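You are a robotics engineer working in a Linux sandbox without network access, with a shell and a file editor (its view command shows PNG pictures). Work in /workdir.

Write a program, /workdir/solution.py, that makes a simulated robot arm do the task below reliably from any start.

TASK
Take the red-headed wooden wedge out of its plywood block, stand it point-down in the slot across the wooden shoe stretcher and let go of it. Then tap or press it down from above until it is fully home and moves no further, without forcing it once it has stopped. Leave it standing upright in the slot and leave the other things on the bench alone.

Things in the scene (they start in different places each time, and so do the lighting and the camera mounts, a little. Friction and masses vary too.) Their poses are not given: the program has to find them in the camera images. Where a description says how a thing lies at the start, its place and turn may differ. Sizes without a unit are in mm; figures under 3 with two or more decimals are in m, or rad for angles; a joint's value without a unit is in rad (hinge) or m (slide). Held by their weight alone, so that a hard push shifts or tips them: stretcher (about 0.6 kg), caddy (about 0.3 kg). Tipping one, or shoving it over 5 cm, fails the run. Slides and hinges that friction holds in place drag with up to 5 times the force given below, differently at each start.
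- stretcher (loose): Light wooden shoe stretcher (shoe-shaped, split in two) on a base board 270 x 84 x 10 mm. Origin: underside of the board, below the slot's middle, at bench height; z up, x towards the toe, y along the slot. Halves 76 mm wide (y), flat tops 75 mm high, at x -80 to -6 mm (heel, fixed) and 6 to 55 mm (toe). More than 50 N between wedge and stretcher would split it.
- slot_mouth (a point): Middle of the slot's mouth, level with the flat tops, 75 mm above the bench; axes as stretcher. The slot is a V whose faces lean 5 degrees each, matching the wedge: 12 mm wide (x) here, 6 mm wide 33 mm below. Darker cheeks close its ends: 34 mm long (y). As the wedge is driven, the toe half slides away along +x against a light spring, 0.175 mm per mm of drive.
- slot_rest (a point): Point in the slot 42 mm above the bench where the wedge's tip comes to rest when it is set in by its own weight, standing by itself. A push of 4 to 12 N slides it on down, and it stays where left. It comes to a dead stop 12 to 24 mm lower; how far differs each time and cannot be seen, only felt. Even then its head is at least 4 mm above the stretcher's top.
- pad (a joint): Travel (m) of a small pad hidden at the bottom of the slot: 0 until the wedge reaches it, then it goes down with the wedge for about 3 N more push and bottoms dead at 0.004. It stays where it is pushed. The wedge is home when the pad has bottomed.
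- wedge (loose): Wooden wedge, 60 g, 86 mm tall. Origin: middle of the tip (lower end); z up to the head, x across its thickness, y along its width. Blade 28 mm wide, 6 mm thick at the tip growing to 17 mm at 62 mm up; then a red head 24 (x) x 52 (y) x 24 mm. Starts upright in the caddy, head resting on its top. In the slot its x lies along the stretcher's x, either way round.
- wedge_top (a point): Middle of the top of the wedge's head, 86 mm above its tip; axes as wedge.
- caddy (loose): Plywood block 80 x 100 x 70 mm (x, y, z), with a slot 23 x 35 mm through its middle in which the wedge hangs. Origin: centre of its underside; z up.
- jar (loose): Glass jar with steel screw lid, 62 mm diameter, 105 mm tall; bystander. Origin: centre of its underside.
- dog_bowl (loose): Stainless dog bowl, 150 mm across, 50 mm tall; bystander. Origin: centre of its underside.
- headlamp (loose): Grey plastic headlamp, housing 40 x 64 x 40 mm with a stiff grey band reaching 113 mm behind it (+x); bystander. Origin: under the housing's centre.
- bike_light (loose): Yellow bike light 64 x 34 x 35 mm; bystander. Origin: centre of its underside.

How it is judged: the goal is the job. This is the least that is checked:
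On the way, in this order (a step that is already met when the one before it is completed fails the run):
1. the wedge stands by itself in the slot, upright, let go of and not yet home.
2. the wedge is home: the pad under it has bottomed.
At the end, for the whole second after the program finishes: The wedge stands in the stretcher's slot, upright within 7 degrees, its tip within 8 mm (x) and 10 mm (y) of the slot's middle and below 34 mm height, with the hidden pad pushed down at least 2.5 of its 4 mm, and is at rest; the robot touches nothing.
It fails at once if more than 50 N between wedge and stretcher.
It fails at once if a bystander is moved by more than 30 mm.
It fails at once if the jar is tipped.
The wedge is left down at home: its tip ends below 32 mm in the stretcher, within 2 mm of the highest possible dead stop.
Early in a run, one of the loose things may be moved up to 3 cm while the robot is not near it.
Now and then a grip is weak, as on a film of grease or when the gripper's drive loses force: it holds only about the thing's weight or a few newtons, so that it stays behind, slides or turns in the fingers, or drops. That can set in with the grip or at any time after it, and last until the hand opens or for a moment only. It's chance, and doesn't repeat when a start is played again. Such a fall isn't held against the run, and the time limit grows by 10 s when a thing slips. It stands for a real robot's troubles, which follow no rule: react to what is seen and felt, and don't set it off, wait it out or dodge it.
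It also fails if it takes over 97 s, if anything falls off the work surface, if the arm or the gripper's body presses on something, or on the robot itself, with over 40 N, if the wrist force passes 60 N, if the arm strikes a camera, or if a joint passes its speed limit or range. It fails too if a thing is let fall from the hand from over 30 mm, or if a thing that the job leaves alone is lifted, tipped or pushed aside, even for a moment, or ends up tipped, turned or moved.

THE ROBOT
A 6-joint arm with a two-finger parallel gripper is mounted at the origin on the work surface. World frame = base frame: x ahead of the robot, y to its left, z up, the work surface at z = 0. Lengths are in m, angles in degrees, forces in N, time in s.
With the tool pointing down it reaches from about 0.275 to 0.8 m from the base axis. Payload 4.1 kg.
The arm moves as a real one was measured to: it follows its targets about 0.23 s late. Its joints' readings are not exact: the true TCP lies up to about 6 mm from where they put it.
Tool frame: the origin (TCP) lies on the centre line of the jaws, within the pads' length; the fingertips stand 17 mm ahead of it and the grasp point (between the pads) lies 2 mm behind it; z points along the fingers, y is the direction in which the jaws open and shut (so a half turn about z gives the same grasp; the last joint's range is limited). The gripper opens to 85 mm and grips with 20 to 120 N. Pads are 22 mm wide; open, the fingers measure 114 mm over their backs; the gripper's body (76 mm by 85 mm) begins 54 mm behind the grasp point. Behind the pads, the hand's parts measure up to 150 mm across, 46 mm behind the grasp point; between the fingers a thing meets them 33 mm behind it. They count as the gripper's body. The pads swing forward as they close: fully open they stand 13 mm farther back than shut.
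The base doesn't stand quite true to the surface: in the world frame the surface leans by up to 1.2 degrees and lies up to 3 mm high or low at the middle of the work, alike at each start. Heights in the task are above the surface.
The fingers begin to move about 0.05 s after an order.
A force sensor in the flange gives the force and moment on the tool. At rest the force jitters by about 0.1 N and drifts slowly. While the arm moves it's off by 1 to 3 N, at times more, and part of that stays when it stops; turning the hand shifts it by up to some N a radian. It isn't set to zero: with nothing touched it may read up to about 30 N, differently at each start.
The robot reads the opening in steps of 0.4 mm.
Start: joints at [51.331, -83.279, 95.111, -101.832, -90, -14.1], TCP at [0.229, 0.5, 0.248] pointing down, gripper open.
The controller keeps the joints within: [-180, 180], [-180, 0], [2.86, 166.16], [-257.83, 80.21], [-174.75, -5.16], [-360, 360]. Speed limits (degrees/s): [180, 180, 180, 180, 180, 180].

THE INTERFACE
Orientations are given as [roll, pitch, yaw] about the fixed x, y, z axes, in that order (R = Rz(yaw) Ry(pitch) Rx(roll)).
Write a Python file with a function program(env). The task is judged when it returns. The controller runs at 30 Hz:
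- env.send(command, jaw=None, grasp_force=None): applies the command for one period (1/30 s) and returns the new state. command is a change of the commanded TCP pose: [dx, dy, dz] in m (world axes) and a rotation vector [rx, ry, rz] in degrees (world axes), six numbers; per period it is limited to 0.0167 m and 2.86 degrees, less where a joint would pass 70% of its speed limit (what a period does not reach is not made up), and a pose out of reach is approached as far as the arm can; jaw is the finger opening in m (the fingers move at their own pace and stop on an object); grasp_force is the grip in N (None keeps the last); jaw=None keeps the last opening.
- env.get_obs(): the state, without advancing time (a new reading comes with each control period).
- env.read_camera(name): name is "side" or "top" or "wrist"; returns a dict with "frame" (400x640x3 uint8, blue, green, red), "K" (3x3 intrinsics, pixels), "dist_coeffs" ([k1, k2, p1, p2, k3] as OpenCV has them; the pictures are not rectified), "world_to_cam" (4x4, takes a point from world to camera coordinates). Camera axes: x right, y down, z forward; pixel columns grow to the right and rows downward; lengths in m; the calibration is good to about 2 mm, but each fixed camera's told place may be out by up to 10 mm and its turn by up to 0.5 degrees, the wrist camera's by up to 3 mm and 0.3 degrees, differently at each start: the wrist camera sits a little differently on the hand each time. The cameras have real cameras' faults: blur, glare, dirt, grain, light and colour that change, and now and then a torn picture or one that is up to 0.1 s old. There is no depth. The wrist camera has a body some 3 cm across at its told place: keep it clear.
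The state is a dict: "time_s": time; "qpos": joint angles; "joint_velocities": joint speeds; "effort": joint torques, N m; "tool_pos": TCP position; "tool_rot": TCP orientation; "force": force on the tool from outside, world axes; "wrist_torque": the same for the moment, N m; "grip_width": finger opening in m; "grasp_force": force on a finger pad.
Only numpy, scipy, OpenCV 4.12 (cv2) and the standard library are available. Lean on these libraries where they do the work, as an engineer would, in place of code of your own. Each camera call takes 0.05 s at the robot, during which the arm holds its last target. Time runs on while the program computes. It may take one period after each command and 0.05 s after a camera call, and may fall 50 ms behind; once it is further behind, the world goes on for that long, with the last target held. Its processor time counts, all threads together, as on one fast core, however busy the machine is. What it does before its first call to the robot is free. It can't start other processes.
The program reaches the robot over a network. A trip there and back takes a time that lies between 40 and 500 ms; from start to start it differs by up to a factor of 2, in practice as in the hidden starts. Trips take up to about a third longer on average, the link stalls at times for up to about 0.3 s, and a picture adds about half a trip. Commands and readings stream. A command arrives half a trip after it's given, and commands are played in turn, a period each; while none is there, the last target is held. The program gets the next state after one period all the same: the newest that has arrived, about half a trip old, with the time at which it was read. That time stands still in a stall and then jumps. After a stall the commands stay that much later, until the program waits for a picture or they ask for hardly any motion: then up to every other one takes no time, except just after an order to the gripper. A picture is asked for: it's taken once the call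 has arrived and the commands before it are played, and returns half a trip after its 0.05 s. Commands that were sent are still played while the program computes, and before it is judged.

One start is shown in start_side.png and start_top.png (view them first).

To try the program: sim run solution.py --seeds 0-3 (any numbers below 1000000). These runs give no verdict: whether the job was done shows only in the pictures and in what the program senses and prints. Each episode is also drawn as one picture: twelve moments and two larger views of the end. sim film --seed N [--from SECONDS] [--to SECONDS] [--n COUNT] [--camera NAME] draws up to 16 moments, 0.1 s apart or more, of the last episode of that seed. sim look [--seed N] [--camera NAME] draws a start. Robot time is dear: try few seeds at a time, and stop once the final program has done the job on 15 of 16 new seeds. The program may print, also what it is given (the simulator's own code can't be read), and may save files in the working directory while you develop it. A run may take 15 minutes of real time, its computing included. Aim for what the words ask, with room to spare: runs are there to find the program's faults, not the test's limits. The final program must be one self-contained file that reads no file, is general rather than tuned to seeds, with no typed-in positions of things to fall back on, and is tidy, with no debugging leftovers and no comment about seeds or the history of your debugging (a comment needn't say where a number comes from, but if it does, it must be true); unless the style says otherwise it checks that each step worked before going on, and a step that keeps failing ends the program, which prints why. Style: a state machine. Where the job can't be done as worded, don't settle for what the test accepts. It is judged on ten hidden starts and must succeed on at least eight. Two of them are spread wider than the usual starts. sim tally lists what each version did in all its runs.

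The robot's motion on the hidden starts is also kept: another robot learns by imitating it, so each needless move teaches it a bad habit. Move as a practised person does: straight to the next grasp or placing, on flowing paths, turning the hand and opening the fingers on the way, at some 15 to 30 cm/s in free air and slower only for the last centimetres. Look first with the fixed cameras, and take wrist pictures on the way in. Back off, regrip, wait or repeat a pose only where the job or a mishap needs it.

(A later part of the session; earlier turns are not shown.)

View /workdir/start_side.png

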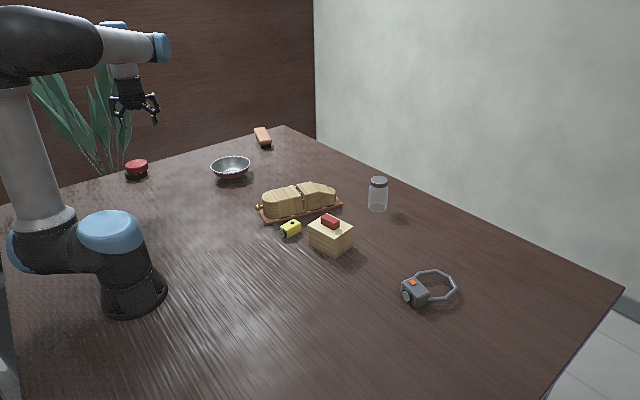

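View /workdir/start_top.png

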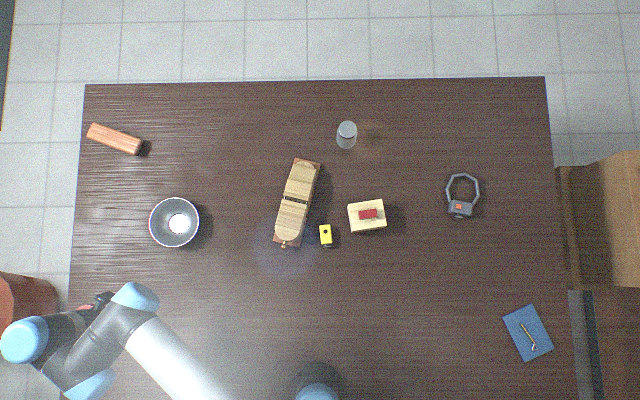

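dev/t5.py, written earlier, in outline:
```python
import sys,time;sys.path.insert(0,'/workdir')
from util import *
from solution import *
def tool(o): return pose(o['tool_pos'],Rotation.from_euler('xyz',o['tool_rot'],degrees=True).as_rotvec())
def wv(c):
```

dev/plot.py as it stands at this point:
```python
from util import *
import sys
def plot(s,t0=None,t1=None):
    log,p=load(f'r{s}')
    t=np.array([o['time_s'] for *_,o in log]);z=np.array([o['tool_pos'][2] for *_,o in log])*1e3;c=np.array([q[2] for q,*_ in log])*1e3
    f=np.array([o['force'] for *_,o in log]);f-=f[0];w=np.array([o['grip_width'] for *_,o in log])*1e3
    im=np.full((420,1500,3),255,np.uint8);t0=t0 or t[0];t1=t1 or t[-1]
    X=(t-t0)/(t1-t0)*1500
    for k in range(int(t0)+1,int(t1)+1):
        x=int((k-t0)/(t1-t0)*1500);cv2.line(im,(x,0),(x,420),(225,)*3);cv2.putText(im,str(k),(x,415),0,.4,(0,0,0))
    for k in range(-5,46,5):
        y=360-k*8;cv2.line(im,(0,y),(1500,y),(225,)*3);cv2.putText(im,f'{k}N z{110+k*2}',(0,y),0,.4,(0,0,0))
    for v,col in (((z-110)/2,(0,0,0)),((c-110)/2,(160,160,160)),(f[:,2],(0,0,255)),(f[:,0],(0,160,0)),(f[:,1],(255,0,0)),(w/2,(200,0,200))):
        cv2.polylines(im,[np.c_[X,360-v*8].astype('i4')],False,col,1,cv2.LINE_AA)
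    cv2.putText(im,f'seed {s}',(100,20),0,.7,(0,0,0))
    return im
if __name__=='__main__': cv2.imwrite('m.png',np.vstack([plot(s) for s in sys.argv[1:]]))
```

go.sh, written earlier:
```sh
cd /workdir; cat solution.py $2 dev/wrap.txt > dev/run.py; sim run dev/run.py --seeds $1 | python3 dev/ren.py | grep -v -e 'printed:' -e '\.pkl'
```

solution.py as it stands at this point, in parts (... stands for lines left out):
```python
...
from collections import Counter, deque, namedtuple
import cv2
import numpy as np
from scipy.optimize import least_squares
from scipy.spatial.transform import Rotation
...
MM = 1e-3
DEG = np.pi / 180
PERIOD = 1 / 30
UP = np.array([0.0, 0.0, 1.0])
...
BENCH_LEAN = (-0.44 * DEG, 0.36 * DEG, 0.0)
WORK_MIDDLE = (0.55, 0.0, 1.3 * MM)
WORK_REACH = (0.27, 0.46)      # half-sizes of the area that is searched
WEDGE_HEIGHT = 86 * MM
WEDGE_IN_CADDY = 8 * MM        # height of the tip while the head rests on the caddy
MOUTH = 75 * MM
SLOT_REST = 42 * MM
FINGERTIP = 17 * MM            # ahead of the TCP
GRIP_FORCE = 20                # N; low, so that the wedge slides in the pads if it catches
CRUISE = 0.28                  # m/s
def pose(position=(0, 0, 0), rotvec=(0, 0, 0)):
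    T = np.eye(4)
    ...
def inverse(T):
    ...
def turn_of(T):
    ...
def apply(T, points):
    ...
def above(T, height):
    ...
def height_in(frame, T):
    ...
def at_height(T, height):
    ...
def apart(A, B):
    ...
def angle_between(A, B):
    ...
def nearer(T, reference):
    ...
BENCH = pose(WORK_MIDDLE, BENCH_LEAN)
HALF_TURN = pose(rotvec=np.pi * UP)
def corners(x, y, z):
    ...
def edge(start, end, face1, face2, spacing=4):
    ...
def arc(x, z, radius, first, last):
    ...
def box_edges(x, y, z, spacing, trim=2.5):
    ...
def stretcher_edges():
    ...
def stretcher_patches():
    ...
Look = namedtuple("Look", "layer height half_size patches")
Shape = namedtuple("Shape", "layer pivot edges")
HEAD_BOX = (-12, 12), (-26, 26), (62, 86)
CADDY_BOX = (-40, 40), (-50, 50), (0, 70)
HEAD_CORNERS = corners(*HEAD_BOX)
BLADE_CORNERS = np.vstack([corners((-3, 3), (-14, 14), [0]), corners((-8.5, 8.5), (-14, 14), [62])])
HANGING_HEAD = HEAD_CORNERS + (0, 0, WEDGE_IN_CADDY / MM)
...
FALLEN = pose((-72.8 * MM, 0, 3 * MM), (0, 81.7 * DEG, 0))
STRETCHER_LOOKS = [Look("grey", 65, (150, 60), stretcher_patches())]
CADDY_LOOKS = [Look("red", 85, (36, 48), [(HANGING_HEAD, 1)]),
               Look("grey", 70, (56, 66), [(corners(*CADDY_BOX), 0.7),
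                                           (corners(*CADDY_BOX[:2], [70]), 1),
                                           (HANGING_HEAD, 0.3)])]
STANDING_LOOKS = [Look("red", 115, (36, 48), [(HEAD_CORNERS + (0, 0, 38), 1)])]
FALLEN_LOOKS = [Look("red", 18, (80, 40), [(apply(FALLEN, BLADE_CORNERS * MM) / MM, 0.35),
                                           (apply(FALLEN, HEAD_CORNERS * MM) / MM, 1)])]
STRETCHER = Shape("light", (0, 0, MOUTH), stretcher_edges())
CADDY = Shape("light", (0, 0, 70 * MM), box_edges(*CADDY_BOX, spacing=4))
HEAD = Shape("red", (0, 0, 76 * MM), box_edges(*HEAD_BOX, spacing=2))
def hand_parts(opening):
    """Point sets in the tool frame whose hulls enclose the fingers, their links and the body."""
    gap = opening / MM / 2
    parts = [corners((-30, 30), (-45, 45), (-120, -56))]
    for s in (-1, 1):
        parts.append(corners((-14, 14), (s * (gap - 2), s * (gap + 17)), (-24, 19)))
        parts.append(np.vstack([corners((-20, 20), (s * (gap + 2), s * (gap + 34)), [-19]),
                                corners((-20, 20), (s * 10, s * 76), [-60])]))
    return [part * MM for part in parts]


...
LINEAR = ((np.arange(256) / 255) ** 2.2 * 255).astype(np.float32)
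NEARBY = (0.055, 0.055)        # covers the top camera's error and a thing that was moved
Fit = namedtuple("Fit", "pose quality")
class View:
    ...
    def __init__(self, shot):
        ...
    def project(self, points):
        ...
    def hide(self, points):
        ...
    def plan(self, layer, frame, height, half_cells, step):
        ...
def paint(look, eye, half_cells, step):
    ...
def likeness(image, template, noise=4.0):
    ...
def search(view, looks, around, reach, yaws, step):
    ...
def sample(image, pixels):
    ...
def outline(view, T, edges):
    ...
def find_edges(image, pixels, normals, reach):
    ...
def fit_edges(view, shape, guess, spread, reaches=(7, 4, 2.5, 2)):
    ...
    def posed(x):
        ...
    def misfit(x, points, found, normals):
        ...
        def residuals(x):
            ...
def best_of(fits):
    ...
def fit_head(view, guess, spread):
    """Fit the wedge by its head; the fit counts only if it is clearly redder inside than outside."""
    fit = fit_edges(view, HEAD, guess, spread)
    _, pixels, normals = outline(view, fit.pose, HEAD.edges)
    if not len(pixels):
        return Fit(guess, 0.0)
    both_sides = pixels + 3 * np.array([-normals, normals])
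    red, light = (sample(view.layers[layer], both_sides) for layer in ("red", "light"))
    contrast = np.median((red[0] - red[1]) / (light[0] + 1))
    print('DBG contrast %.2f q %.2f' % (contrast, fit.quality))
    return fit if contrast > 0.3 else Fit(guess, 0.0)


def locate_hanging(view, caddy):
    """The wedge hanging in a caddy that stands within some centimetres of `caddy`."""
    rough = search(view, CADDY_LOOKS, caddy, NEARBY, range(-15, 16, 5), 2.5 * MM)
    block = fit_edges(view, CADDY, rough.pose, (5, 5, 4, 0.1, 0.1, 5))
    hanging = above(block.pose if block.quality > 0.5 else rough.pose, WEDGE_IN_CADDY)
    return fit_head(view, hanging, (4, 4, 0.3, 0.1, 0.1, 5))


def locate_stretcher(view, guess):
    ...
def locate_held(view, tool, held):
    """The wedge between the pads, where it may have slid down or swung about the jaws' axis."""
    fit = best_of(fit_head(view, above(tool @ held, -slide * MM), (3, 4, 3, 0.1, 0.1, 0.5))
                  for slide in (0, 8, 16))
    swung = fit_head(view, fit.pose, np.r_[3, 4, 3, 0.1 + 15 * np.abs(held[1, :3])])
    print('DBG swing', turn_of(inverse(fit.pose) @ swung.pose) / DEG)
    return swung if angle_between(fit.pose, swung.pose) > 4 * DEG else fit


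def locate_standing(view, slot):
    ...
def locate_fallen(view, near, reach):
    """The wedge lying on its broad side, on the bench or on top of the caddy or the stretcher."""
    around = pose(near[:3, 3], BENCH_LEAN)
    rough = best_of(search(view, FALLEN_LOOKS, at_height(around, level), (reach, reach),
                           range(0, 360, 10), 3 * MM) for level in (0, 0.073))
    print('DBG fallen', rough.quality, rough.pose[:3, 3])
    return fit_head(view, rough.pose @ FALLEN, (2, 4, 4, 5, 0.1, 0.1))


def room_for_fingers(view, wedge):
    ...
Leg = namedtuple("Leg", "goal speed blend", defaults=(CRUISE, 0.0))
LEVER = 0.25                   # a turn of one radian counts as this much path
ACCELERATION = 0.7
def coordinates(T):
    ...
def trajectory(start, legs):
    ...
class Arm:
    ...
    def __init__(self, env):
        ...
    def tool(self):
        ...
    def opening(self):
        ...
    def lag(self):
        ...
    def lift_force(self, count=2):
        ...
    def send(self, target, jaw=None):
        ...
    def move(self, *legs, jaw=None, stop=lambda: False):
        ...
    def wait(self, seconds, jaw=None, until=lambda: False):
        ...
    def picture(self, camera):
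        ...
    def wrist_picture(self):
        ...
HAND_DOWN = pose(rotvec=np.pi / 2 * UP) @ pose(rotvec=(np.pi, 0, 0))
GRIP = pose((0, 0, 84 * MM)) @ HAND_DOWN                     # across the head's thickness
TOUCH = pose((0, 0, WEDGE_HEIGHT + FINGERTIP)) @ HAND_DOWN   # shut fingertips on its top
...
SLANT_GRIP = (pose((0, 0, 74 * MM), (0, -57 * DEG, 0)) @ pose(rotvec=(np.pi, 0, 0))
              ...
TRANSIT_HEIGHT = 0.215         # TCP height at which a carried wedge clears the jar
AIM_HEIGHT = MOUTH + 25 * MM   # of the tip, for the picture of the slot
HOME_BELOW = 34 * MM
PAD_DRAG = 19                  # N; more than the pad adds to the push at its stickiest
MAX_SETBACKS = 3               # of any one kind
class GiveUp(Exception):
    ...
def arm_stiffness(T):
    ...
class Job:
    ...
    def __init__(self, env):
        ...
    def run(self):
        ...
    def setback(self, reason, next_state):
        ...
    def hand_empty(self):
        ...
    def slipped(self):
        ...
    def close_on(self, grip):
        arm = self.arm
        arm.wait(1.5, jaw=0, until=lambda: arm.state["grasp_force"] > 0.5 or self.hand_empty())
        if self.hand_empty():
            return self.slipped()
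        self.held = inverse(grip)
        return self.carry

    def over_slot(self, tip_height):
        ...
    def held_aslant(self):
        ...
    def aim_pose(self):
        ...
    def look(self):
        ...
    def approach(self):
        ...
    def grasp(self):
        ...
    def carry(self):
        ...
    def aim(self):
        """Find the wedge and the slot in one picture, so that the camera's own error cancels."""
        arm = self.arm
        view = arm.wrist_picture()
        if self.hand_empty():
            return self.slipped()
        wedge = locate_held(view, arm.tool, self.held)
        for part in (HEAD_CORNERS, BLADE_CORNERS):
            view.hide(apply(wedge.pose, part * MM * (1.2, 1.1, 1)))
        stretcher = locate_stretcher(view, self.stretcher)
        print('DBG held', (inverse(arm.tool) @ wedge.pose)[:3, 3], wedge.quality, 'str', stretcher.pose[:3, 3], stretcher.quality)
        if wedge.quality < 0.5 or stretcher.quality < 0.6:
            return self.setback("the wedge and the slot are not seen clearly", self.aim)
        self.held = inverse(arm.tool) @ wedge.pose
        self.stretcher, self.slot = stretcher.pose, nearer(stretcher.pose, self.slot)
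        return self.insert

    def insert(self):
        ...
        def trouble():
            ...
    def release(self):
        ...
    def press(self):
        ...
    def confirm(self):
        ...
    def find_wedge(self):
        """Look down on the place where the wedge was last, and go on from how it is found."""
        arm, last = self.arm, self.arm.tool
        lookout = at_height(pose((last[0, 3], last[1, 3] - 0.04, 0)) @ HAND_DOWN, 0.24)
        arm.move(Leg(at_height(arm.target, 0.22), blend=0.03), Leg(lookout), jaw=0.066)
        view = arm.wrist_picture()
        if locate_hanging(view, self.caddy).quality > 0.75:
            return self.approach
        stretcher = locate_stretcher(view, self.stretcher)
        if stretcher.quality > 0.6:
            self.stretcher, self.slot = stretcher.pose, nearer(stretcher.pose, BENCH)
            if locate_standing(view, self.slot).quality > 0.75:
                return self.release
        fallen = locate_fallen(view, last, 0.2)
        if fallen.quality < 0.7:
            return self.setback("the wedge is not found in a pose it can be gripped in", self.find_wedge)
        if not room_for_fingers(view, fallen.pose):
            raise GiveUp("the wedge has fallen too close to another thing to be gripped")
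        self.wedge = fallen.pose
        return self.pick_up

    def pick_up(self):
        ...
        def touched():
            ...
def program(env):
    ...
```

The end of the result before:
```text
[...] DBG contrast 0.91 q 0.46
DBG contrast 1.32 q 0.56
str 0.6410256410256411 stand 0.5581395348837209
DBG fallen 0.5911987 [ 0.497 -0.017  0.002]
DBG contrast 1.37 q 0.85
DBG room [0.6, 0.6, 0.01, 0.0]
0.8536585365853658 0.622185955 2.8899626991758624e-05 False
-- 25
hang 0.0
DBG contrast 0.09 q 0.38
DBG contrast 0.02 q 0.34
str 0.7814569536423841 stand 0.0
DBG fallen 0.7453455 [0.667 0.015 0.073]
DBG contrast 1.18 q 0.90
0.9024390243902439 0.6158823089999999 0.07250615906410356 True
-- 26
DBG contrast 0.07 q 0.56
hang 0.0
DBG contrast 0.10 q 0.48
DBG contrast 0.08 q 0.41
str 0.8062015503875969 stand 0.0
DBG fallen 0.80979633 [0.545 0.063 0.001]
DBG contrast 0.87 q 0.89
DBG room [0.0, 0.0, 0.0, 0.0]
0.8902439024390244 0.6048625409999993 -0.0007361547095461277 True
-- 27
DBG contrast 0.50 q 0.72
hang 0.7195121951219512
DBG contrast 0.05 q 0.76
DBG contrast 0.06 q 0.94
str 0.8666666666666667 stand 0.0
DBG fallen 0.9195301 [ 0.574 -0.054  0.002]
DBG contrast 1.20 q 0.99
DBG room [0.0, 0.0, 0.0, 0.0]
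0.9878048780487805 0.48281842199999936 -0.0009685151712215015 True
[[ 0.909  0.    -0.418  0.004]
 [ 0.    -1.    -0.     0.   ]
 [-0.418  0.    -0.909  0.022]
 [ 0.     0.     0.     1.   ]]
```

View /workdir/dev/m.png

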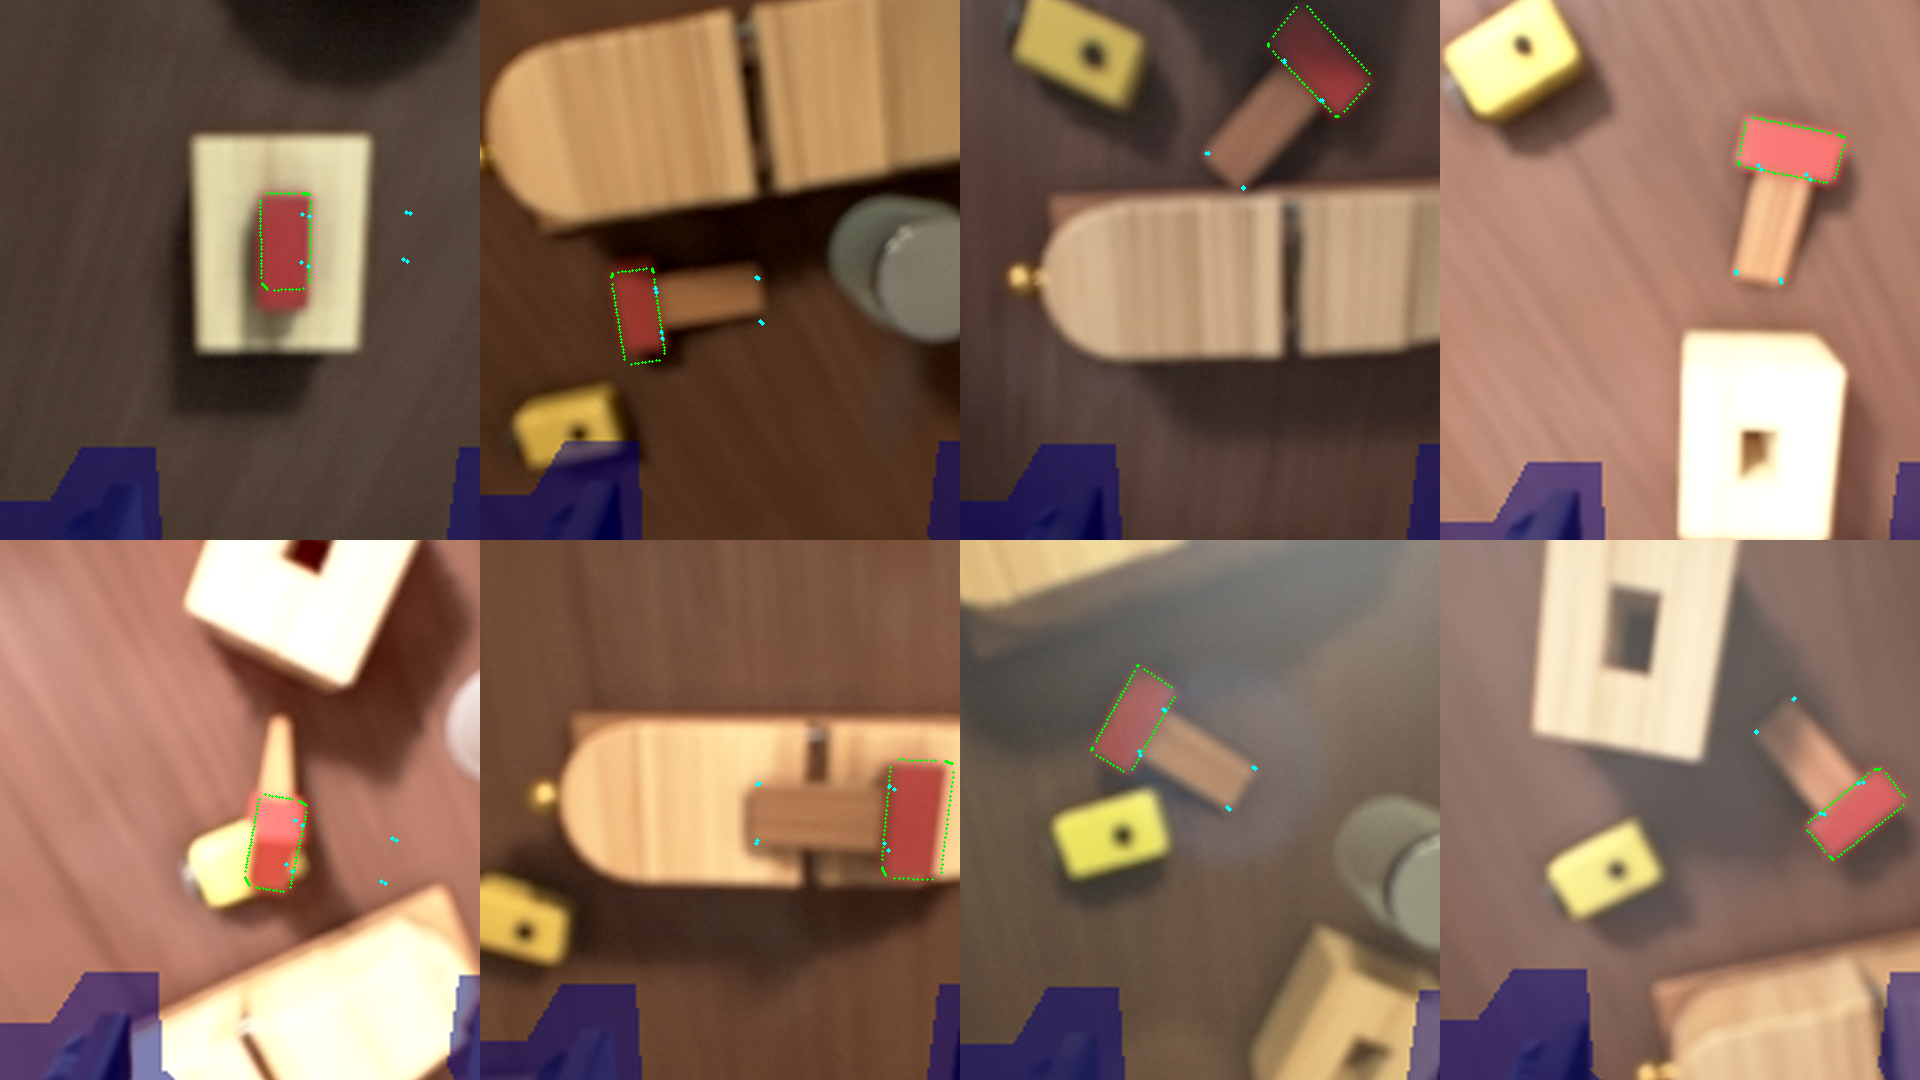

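```bash
cd /workdir; python3 - <<'E'
s=open('solution.py').read()
def rep(a,b,n=1):
    global s
    assert a in s,a
    s=s.replace(a,b,n)
rep('''    hanging = above(block.pose if block.quality > 0.5 else rough.pose, WEDGE_IN_CADDY)
    return fit_head(view, hanging, (4, 4, 0.3, 0.1, 0.1, 5))''','''    print('DBG block %.2f %.2f' % (rough.quality, block.quality))
    if rough.quality < 0.5 or block.quality < 0.5:
        return Fit(rough.pose, 0.0)
    return fit_head(view, above(block.pose, WEDGE_IN_CADDY), (4, 4, 0.3, 0.1, 0.1, 5))''')
rep('''    return fit_head(view, rough.pose @ FALLEN''','''    if rough.quality < 0.68:
        return Fit(rough.pose, 0.0)
    return fit_head(view, rough.pose @ FALLEN''')
rep("jaw=0.066","jaw=0.07")
open('solution.py','w').write(s)
E
cd dev; python3 t5.py | grep -e '^--' -e block -e hang; cat > t6.py <<'E'
from t5 import *
ims=[]
for s in range(2,13):
    log,p=load(f'r{s}');V=[wv(c) for c in p];T=[tool(c['obs']) for c in p];print('--',s)
    w=locate_hanging(V[1],at_height(T[1]@inverse(GRIP),0))
    h=locate_held(V[2],T[2],inverse(GRIP));print('held',(inverse(T[2])@h.pose)[:3,3]*1e3,h.quality)
    ims.append(draw(p[2],V[2],[(h.pose,HEAD)],(290,180,400,320)))
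cv2.imwrite('m.png',grid(ims,6))
E
python3 t6.py | tr '\n' ' ' | sed 's/-- /\n/g; s/DBG//g'; wc -l looks.txt
```

View /workdir/dev/m.png

```text
-- 20
DBG block 0.90 1.00
hang 0.9512195121951219
-- 21
DBG block 0.08 0.00
hang 0.0
-- 22
DBG block 0.48 0.79
hang 0.0
-- 23
DBG block 0.59 1.00
hang 0.0
-- 24
DBG block 0.68 0.71
hang 0.0
-- 25
DBG block 0.06 0.14
hang 0.0
-- 26
DBG block 0.41 0.97
hang 0.0
-- 27
DBG block 0.76 1.00
hang 0.7195121951219512

2  block 0.79 1.00  contrast 0.76 q 0.98  contrast 0.98 q 1.00  contrast 0.98 q 1.00  contrast 0.20 q 0.55  contrast 0.98 q 1.00  swing [ 0.816 -0.001  0.001] held [-1.593  0.865 84.952] 1.0 
3  block 0.87 0.95  contrast 1.68 q 0.99  contrast 1.54 q 1.00  contrast 1.54 q 1.00  contrast 1.54 q 0.75  contrast 1.54 q 1.00  swing [-1.588 -0.001 -0.001] held [ 0.014  0.638 84.121] 1.0 
4  block 0.85 1.00  contrast 2.09 q 1.00  contrast 2.23 q 0.96  contrast 2.24 q 1.00  contrast 0.43 q 0.45  contrast 2.20 q 0.96  swing [-3.812  0.002  0.   ] held [-3.534  1.414 90.426] 1.0 
5  block 0.88 1.00  contrast 1.39 q 0.99  contrast 1.48 q 1.00  contrast 1.53 q 0.96  contrast 1.47 q 0.96  contrast 1.49 q 1.00  swing [-1.378 -0.    -0.   ] held [ 0.02   1.574 83.419] 1.0 
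6  block 0.80 0.99  contrast 0.94 q 1.00  contrast 1.27 q 1.00  contrast 1.35 q 1.00  contrast 1.33 q 1.00  contrast 1.27 q 1.00  swing [-1.005 -0.001 -0.   ] held [-0.58   1.467 84.164] 1.0 
7  block 0.86 1.00  contrast 1.96 q 0.99  contrast 2.88 q 1.00  contrast 2.79 q 0.87  contrast 2.76 q 0.78  contrast 2.88 q 1.00  swing [-1.387  0.001  0.001] held [-0.18  -0.444 83.713] 1.0 
8  block 0.88 1.00  contrast 1.37 q 1.00  contrast 1.88 q 1.00  contrast 1.89 q 0.96  contrast 0.33 q 0.40  contrast 1.88 q 1.00  swing [-1.79   0.    -0.001] held [-1.163 -0.279 83.176] 1.0 
9  block 0.77 0.91  contrast 0.63 q 0.95  contrast 0.65 q 1.00  contrast 0.66 q 1.00  contrast 0.07 q 0.44  contrast 0.65 q 1.00  swing [ 1.137 -0.002  0.001] held [-1.411  2.255 85.567] 1.0 
10  block 0.87 1.00  contrast 1.73 q 0.99  contrast 2.24 q 1.00  contrast 2.32 q 0.91  contrast 0.67 q 0.44  contrast 2.25 q 1.00  swing [-1.367 -0.    -0.001] held [-1.488 -1.617 83.976] 1.0 
11  block 0.83 1.00  contrast 1.42 q 1.00  contrast 1.50 q 0.91  contrast 1.51 q 1.00  contrast 1.50 q 1.00  contrast 1.51 q 1.00  swing [ 0.727 -0.001  0.001] held [-3.737  2.613 91.771] 1.0 
12  block 0.84 1.00  contrast 1.72 q 1.00  contrast 2.00 q 0.96  contrast 1.98 q 1.00  contrast 2.02 q 0.96  contrast 1.98 q 1.00  swing [1.758 0.001 0.002] held [-2.944  1.988 90.593] 1.0 9 looks.txt
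```

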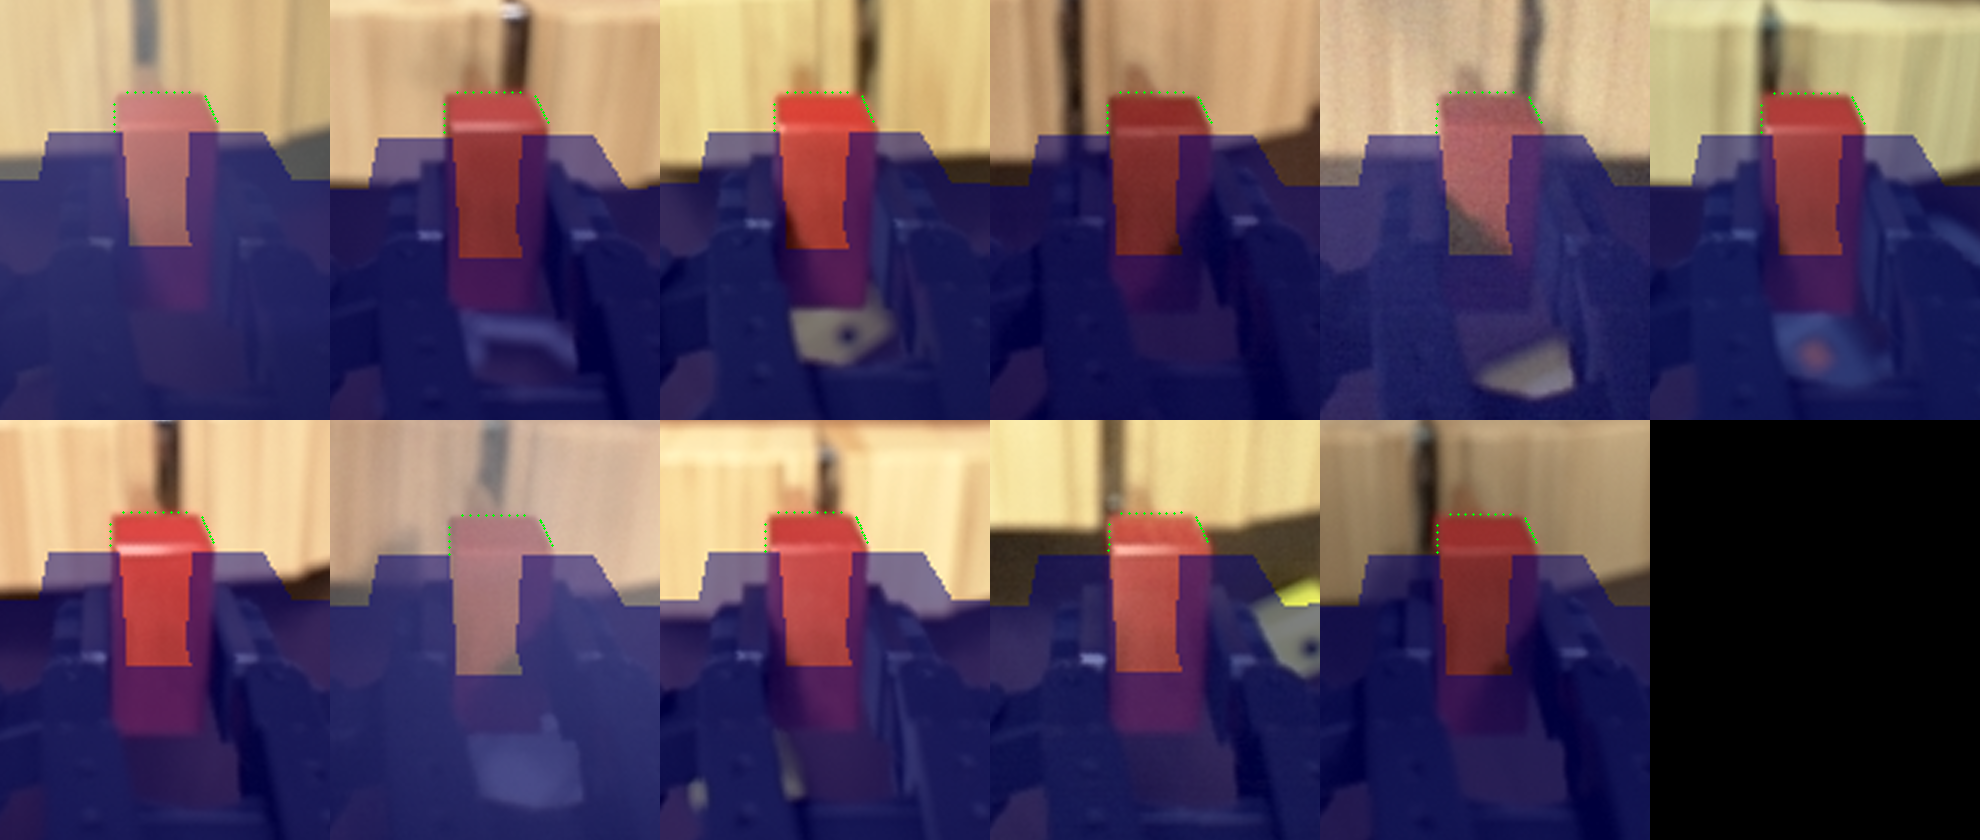

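```bash
cd /workdir; python3 - <<'E'
s=open('solution.py').read()
def rep(a,b,n=1):
    global s
    assert a in s,a
    s=s.replace(a,b,n)
rep("corners((-30, 30), (-45, 45), (-120, -56))","corners((-38, 38), (-45, 45), (-110, -82))")
rep("corners((-14, 14), (s * (gap - 2), s * (gap + 17)), (-24, 19))","corners((-12, 12), (s * (gap - 2), s * (gap + 17)), (-24, 17))")
rep("corners((-20, 20), (s * (gap + 2), s * (gap + 34)), [-19])","corners((-16, 16), (s * (gap + 2), s * (gap + 34)), [-19])")
rep("np.median((red[0] - red[1]) / (light[0] + 1))","np.median((red[0] - np.maximum(red[1], -0.15 * light[0])) / (light[0] + 1))")
rep("contrast > 0.3","contrast > 0.25")
rep('''    fit = best_of(fit_head(view, above(tool @ held, -slide * MM), (3, 4, 3, 0.1, 0.1, 0.5))
                  for slide in (0, 8, 16))
''','''    spread = (3, 4, 3, 0.1, 0.1, 0.5)
    fit = fit_head(view, tool @ held, spread)
    if fit.quality < 0.85:
        fit = best_of([fit] + [fit_head(view, above(tool @ held, -slide * MM), spread)
                               for slide in (8, 16)])
''')
rep('''        if self.hand_empty():
            return self.slipped()
        self.held = inverse(grip)''','''        if self.hand_empty():
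            return self.setback("the fingers closed on nothing", self.find_wedge)
        self.held = inverse(grip)''')
open('solution.py','w').write(s)
E
cd dev; python3 t5.py | grep -e '^--' -e hang| tr '\n' ' '; python3 t6.py | tr '\n' ' ' | sed 's/-- /\n/g; s/DBG//g'; wc -l looks.txt
```

View /workdir/dev/m.png

```text
-- 20 hang 0.9512195121951219 -- 21 hang 0.0 -- 22 hang 0.0 -- 23 hang 0.0 -- 24 hang 0.0 -- 25 hang 0.0 -- 26 hang 0.0 -- 27 hang 0.0 
2  block 0.80 1.00  contrast 0.39 q 0.98  contrast 0.87 q 0.94  contrast 0.88 q 0.94  swing [-0.336 -0.002  0.001] held [-1.855  1.    85.663] 0.9375 
3  block 0.88 0.96  contrast 1.63 q 0.99  contrast 1.64 q 0.97  contrast 1.63 q 0.97  swing [-0.973  0.002 -0.001] held [-0.169  0.679 84.818] 0.9705882352941176 
4  block 0.86 1.00  contrast 1.32 q 1.00  contrast 1.97 q 0.97  contrast 1.98 q 1.00  swing [-0.653 -0.001  0.001] held [-1.258  0.801 84.351] 0.9696969696969697 
5  block 0.89 1.00  contrast 1.39 q 0.98  contrast 1.45 q 0.82  contrast 1.44 q 0.72  contrast 1.40 q 0.54  contrast 1.44 q 0.82  swing [0.225 0.    0.   ] held [ 0.062  1.592 83.112] 0.8235294117647058 
6  block 0.81 1.00  contrast 0.57 q 1.00  contrast 0.89 q 0.94  contrast 0.90 q 0.88  swing [-0.731 -0.001 -0.   ] held [-0.782  1.534 84.927] 0.9393939393939394 
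7  block 0.87 1.00  contrast 0.90 q 1.00  contrast 1.87 q 1.00  contrast 1.85 q 0.97  swing [ 0.211  0.002 -0.004] held [ 0.115 -0.721 82.898] 1.0 
8  block 0.88 1.00  contrast 1.19 q 1.00  contrast 1.79 q 0.97  contrast 1.79 q 0.97  swing [-0.693  0.002 -0.004] held [-1.164 -0.346 83.506] 0.96875 
9  block 0.77 0.91  contrast 0.35 q 0.95  contrast 0.55 q 1.00  contrast 0.55 q 1.00  swing [-0.348 -0.004  0.001] held [-1.154  2.167 84.712] 1.0 
10  block 0.87 1.00  contrast 1.47 q 0.99  contrast 1.73 q 0.89  contrast 1.72 q 0.97  swing [ 2.391  0.001 -0.006] held [-1.727 -1.627 85.199] 0.8888888888888888 
11  block 0.84 1.00  contrast 0.96 q 1.00  contrast 1.48 q 0.97  contrast 1.47 q 1.00  swing [-0.381 -0.005  0.002] held [-1.455  1.691 85.638] 0.9705882352941176 
12  block 0.85 1.00  contrast 1.47 q 1.00  contrast 1.83 q 0.85  contrast 1.85 q 0.74  contrast 1.80 q 0.71  contrast 1.82 q 0.85  swing [-1.012 -0.005  0.002] held [-0.161  0.933 82.812] 0.8484848484848485 17 looks.txt
```

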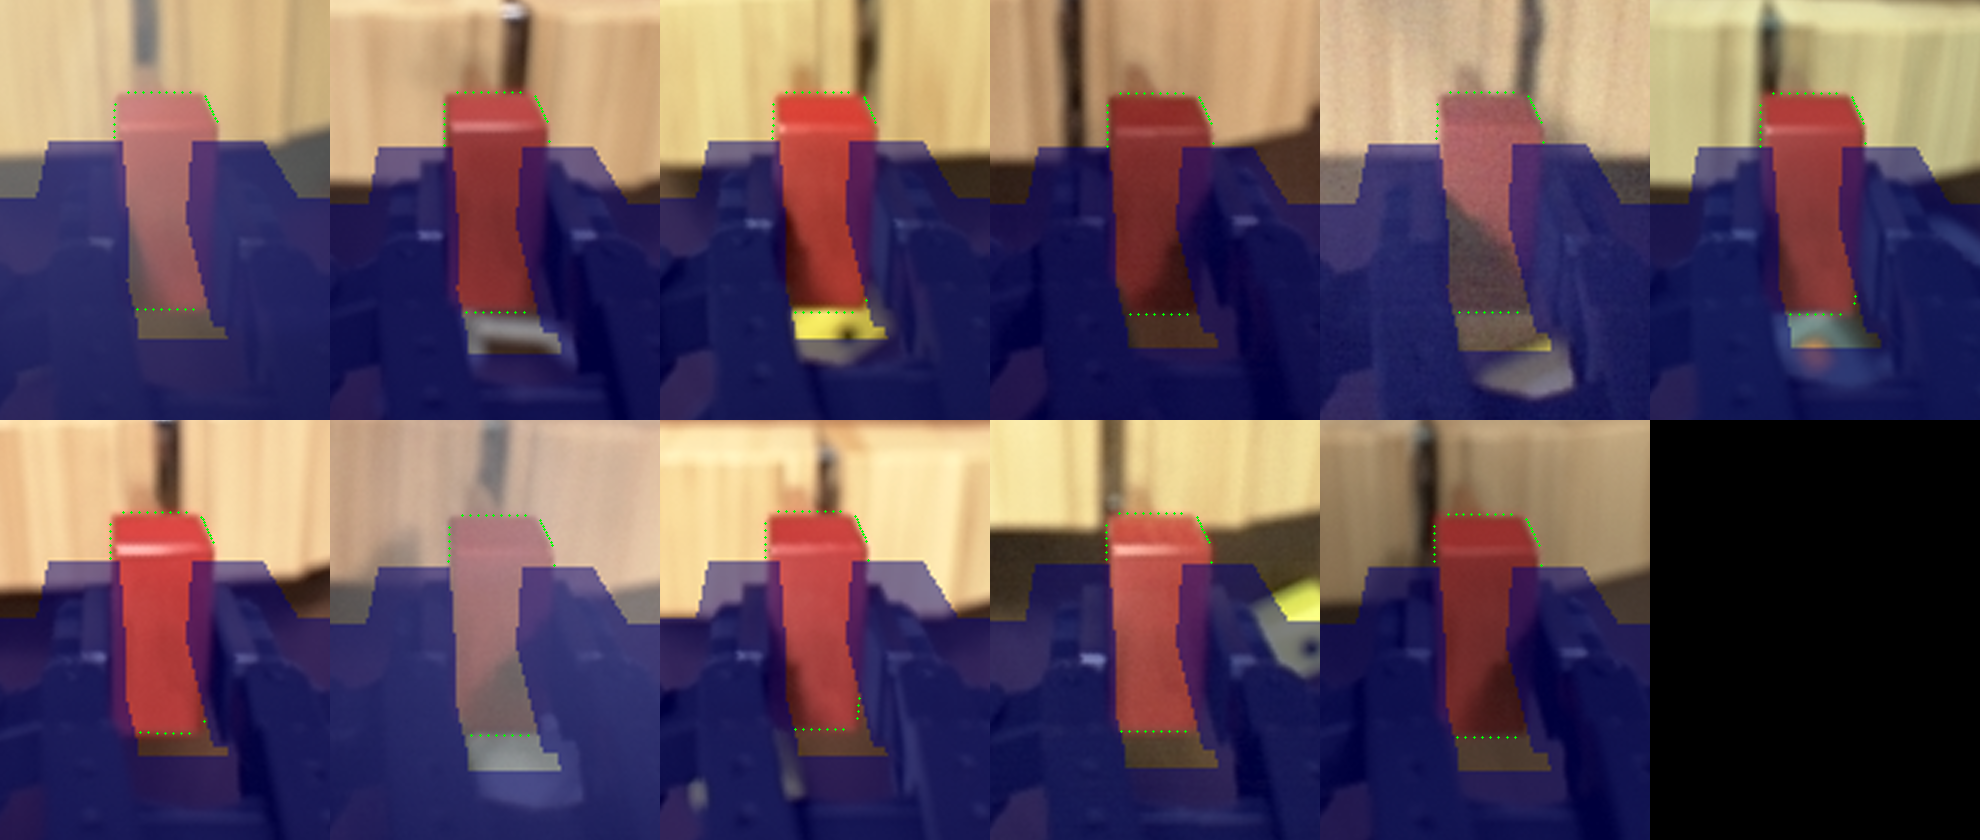

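```bash
cd /workdir; python3 - <<'E'
s=open('solution.py').read()
def rep(a,b,n=1):
    global s
    assert a in s,a
    s=s.replace(a,b,n)
rep("np.median((red[0] - np.maximum(red[1], -0.15 * light[0])) / (light[0] + 1))","np.median((red[0] - red[1]) / (light[0] + 1))")
rep("self.caddy).quality > 0.75","self.caddy).quality > 0.85")
rep("    print('DBG contrast %.2f q %.2f' % (contrast, fit.quality))\n","")
open('solution.py','w').write(s)
E
mk(){ cat > dev/$1.txt <<E


_grasp = Job.grasp
def grasp(self):
    if not self.setbacks: self.wedge = self.wedge @ pose((0, 0, .076)) @ $2 @ pose((0, 0, -.076))
    return _grasp(self)
Job.grasp = grasp
E
}
mk sw1 "pose(rotvec=(8*DEG,0,0))"; mk sw2 "pose(rotvec=(-4*DEG,0,0))"; mk sl "pose((0,0,.011))"
cat > dev/miss.txt <<'E'


_ins = Job.insert
def insert(self):
    if not self.setbacks: self.slot = self.slot @ pose((.012, 0, 0))
    return _ins(self)
Job.insert = insert
E
bash dev/go.sh 30 dev/sw1.txt; bash dev/go.sh 31 dev/sw2.txt;  bash dev/go.sh 32 dev/sl.txt; bash dev/go.sh 33 dev/miss.txt; cd dev; python3 plot.py 30 31 32 33
```

View /workdir/dev/m.png

```text
seed 30: stopped at 11.70 s: the force at the wrist passed 60 N (11.7 s, 0.12 s of it while the program computed)
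  peaks (forces smoothed over 0.04 s; joint_speed as a share of its limit): {'wrist_N': 61.96, 'joint_speed': 0.23}
    DBG look 0.8407507 0.88814527
    DBG block 0.88 1.00
    DBG wedge [ 0.49948241 -0.25699192  0.01163778] 0.9634146341463414
    DBG swing [-3.85990200e+00  1.23149974e-03 -3.53016839e-04]
    DBG held [-0.00399767  0.0012078   0.09095163] 0.7352941176470589 str [ 6.46979264e-01  1.17161360e-01 -3.02305725e-04] 0.8854961832061069
seed 30 drawn, picture: /workdir/pics/film_40_30.png
1 run
seed 31: stopped at 10.12 s: the force at the wrist passed 60 N (10.12 s, 0.17 s of it while the program computed)
  peaks (forces smoothed over 0.04 s; joint_speed as a share of its limit): {'wrist_N': 61.07, 'joint_speed': 0.2}
    DBG look 0.9033031 0.8950603
    DBG block 0.85 1.00
    DBG wedge [0.60667041 0.21255685 0.00859085] 1.0
    DBG swing [ 1.06085631 -0.00384651  0.00198273]
    DBG held [-0.00087964  0.00303752  0.08630105] 0.9459459459459459 str [ 0.55691862 -0.1949308   0.00180789] 0.9411764705882353
seed 31 drawn, picture: /workdir/pics/film_41_31.png
1 run
seed 32: ran (39.33 s, 0.38 s of it while the program computed)
  peaks (forces smoothed over 0.04 s; joint_speed as a share of its limit): {'wrist_N': 25.74, 'joint_speed': 0.3}
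    DBG look 0.84398806 0.8879184
    DBG block 0.84 1.00
    DBG wedge [0.51559343 0.31265524 0.00930302] 0.9878048780487805
    DBG swing [ 2.87825712e+00 -4.03078606e-04 -1.47934716e-03]
    DBG held [ 0.00100616 -0.00022098  0.09106954] 1.0 str [ 0.5231138  -0.08514316  0.00317387] 0.9456521739130435
    DBG stand [ 0.00047078 -0.00245515  0.03768393] 1.0
    DBG press 0.026256130794835686 23.161397849292992 22.89300321723637 r 0.5312949048995091
    DBG end [ 0.00085666 -0.00037604  0.03553763] 1.0
    At 20.0 s the wedge stopped short of home.
    DBG stand [ 0.00145927 -0.00265856  0.0244188 ] 1.0
    DBG press 0.0262589437442933 22.297294319081953 22.0 r 0.5321521994916666
    DBG end [ 7.75700335e-04 -5.67319440e-05  3.61308966e-02] 1.0
    At 25.9 s the wedge stopped short of home.
    DBG stand [ 0.0014799  -0.0023969   0.02492571] 1.0
    DBG press 0.02623912853564743 22.179748555140243 22.0 r 0.532198745359875
    DBG end [ 0.00077776 -0.00051826  0.03618015] 1.0
    At 32.0 s the wedge stopped short of home.
    DBG stand [ 0.00141583 -0.00262167  0.02461716] 1.0
    DBG press 0.026221602720016807 22.529959277915484 22.0 r 0.5321623355861684
    DBG end [ 0.00063707 -0.00028213  0.03592922] 1.0
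    Giving up: the wedge stopped short of home.
seed 32 drawn, picture: /workdir/pics/film_42_32.png
1 run
seed 33: stopped at 9.91 s: the force at the wrist passed 60 N (9.91 s, 0.17 s of it while the program computed)
  peaks (forces smoothed over 0.04 s; joint_speed as a share of its limit): {'wrist_N': 61.6, 'joint_speed': 0.28}
    DBG look 0.9153048 0.9235108
    DBG block 0.89 1.00
    DBG wedge [0.58235509 0.24726402 0.00859004] 1.0
    DBG swing [-3.40909496e+00 -1.03555912e-03  1.69366882e-03]
    DBG held [-0.0006652   0.00058947  0.08480329] 0.9705882352941176 str [ 0.60198523 -0.17839509  0.00165906] 0.9770992366412213
seed 33 drawn, picture: /workdir/pics/film_43_33.png
1 run
```

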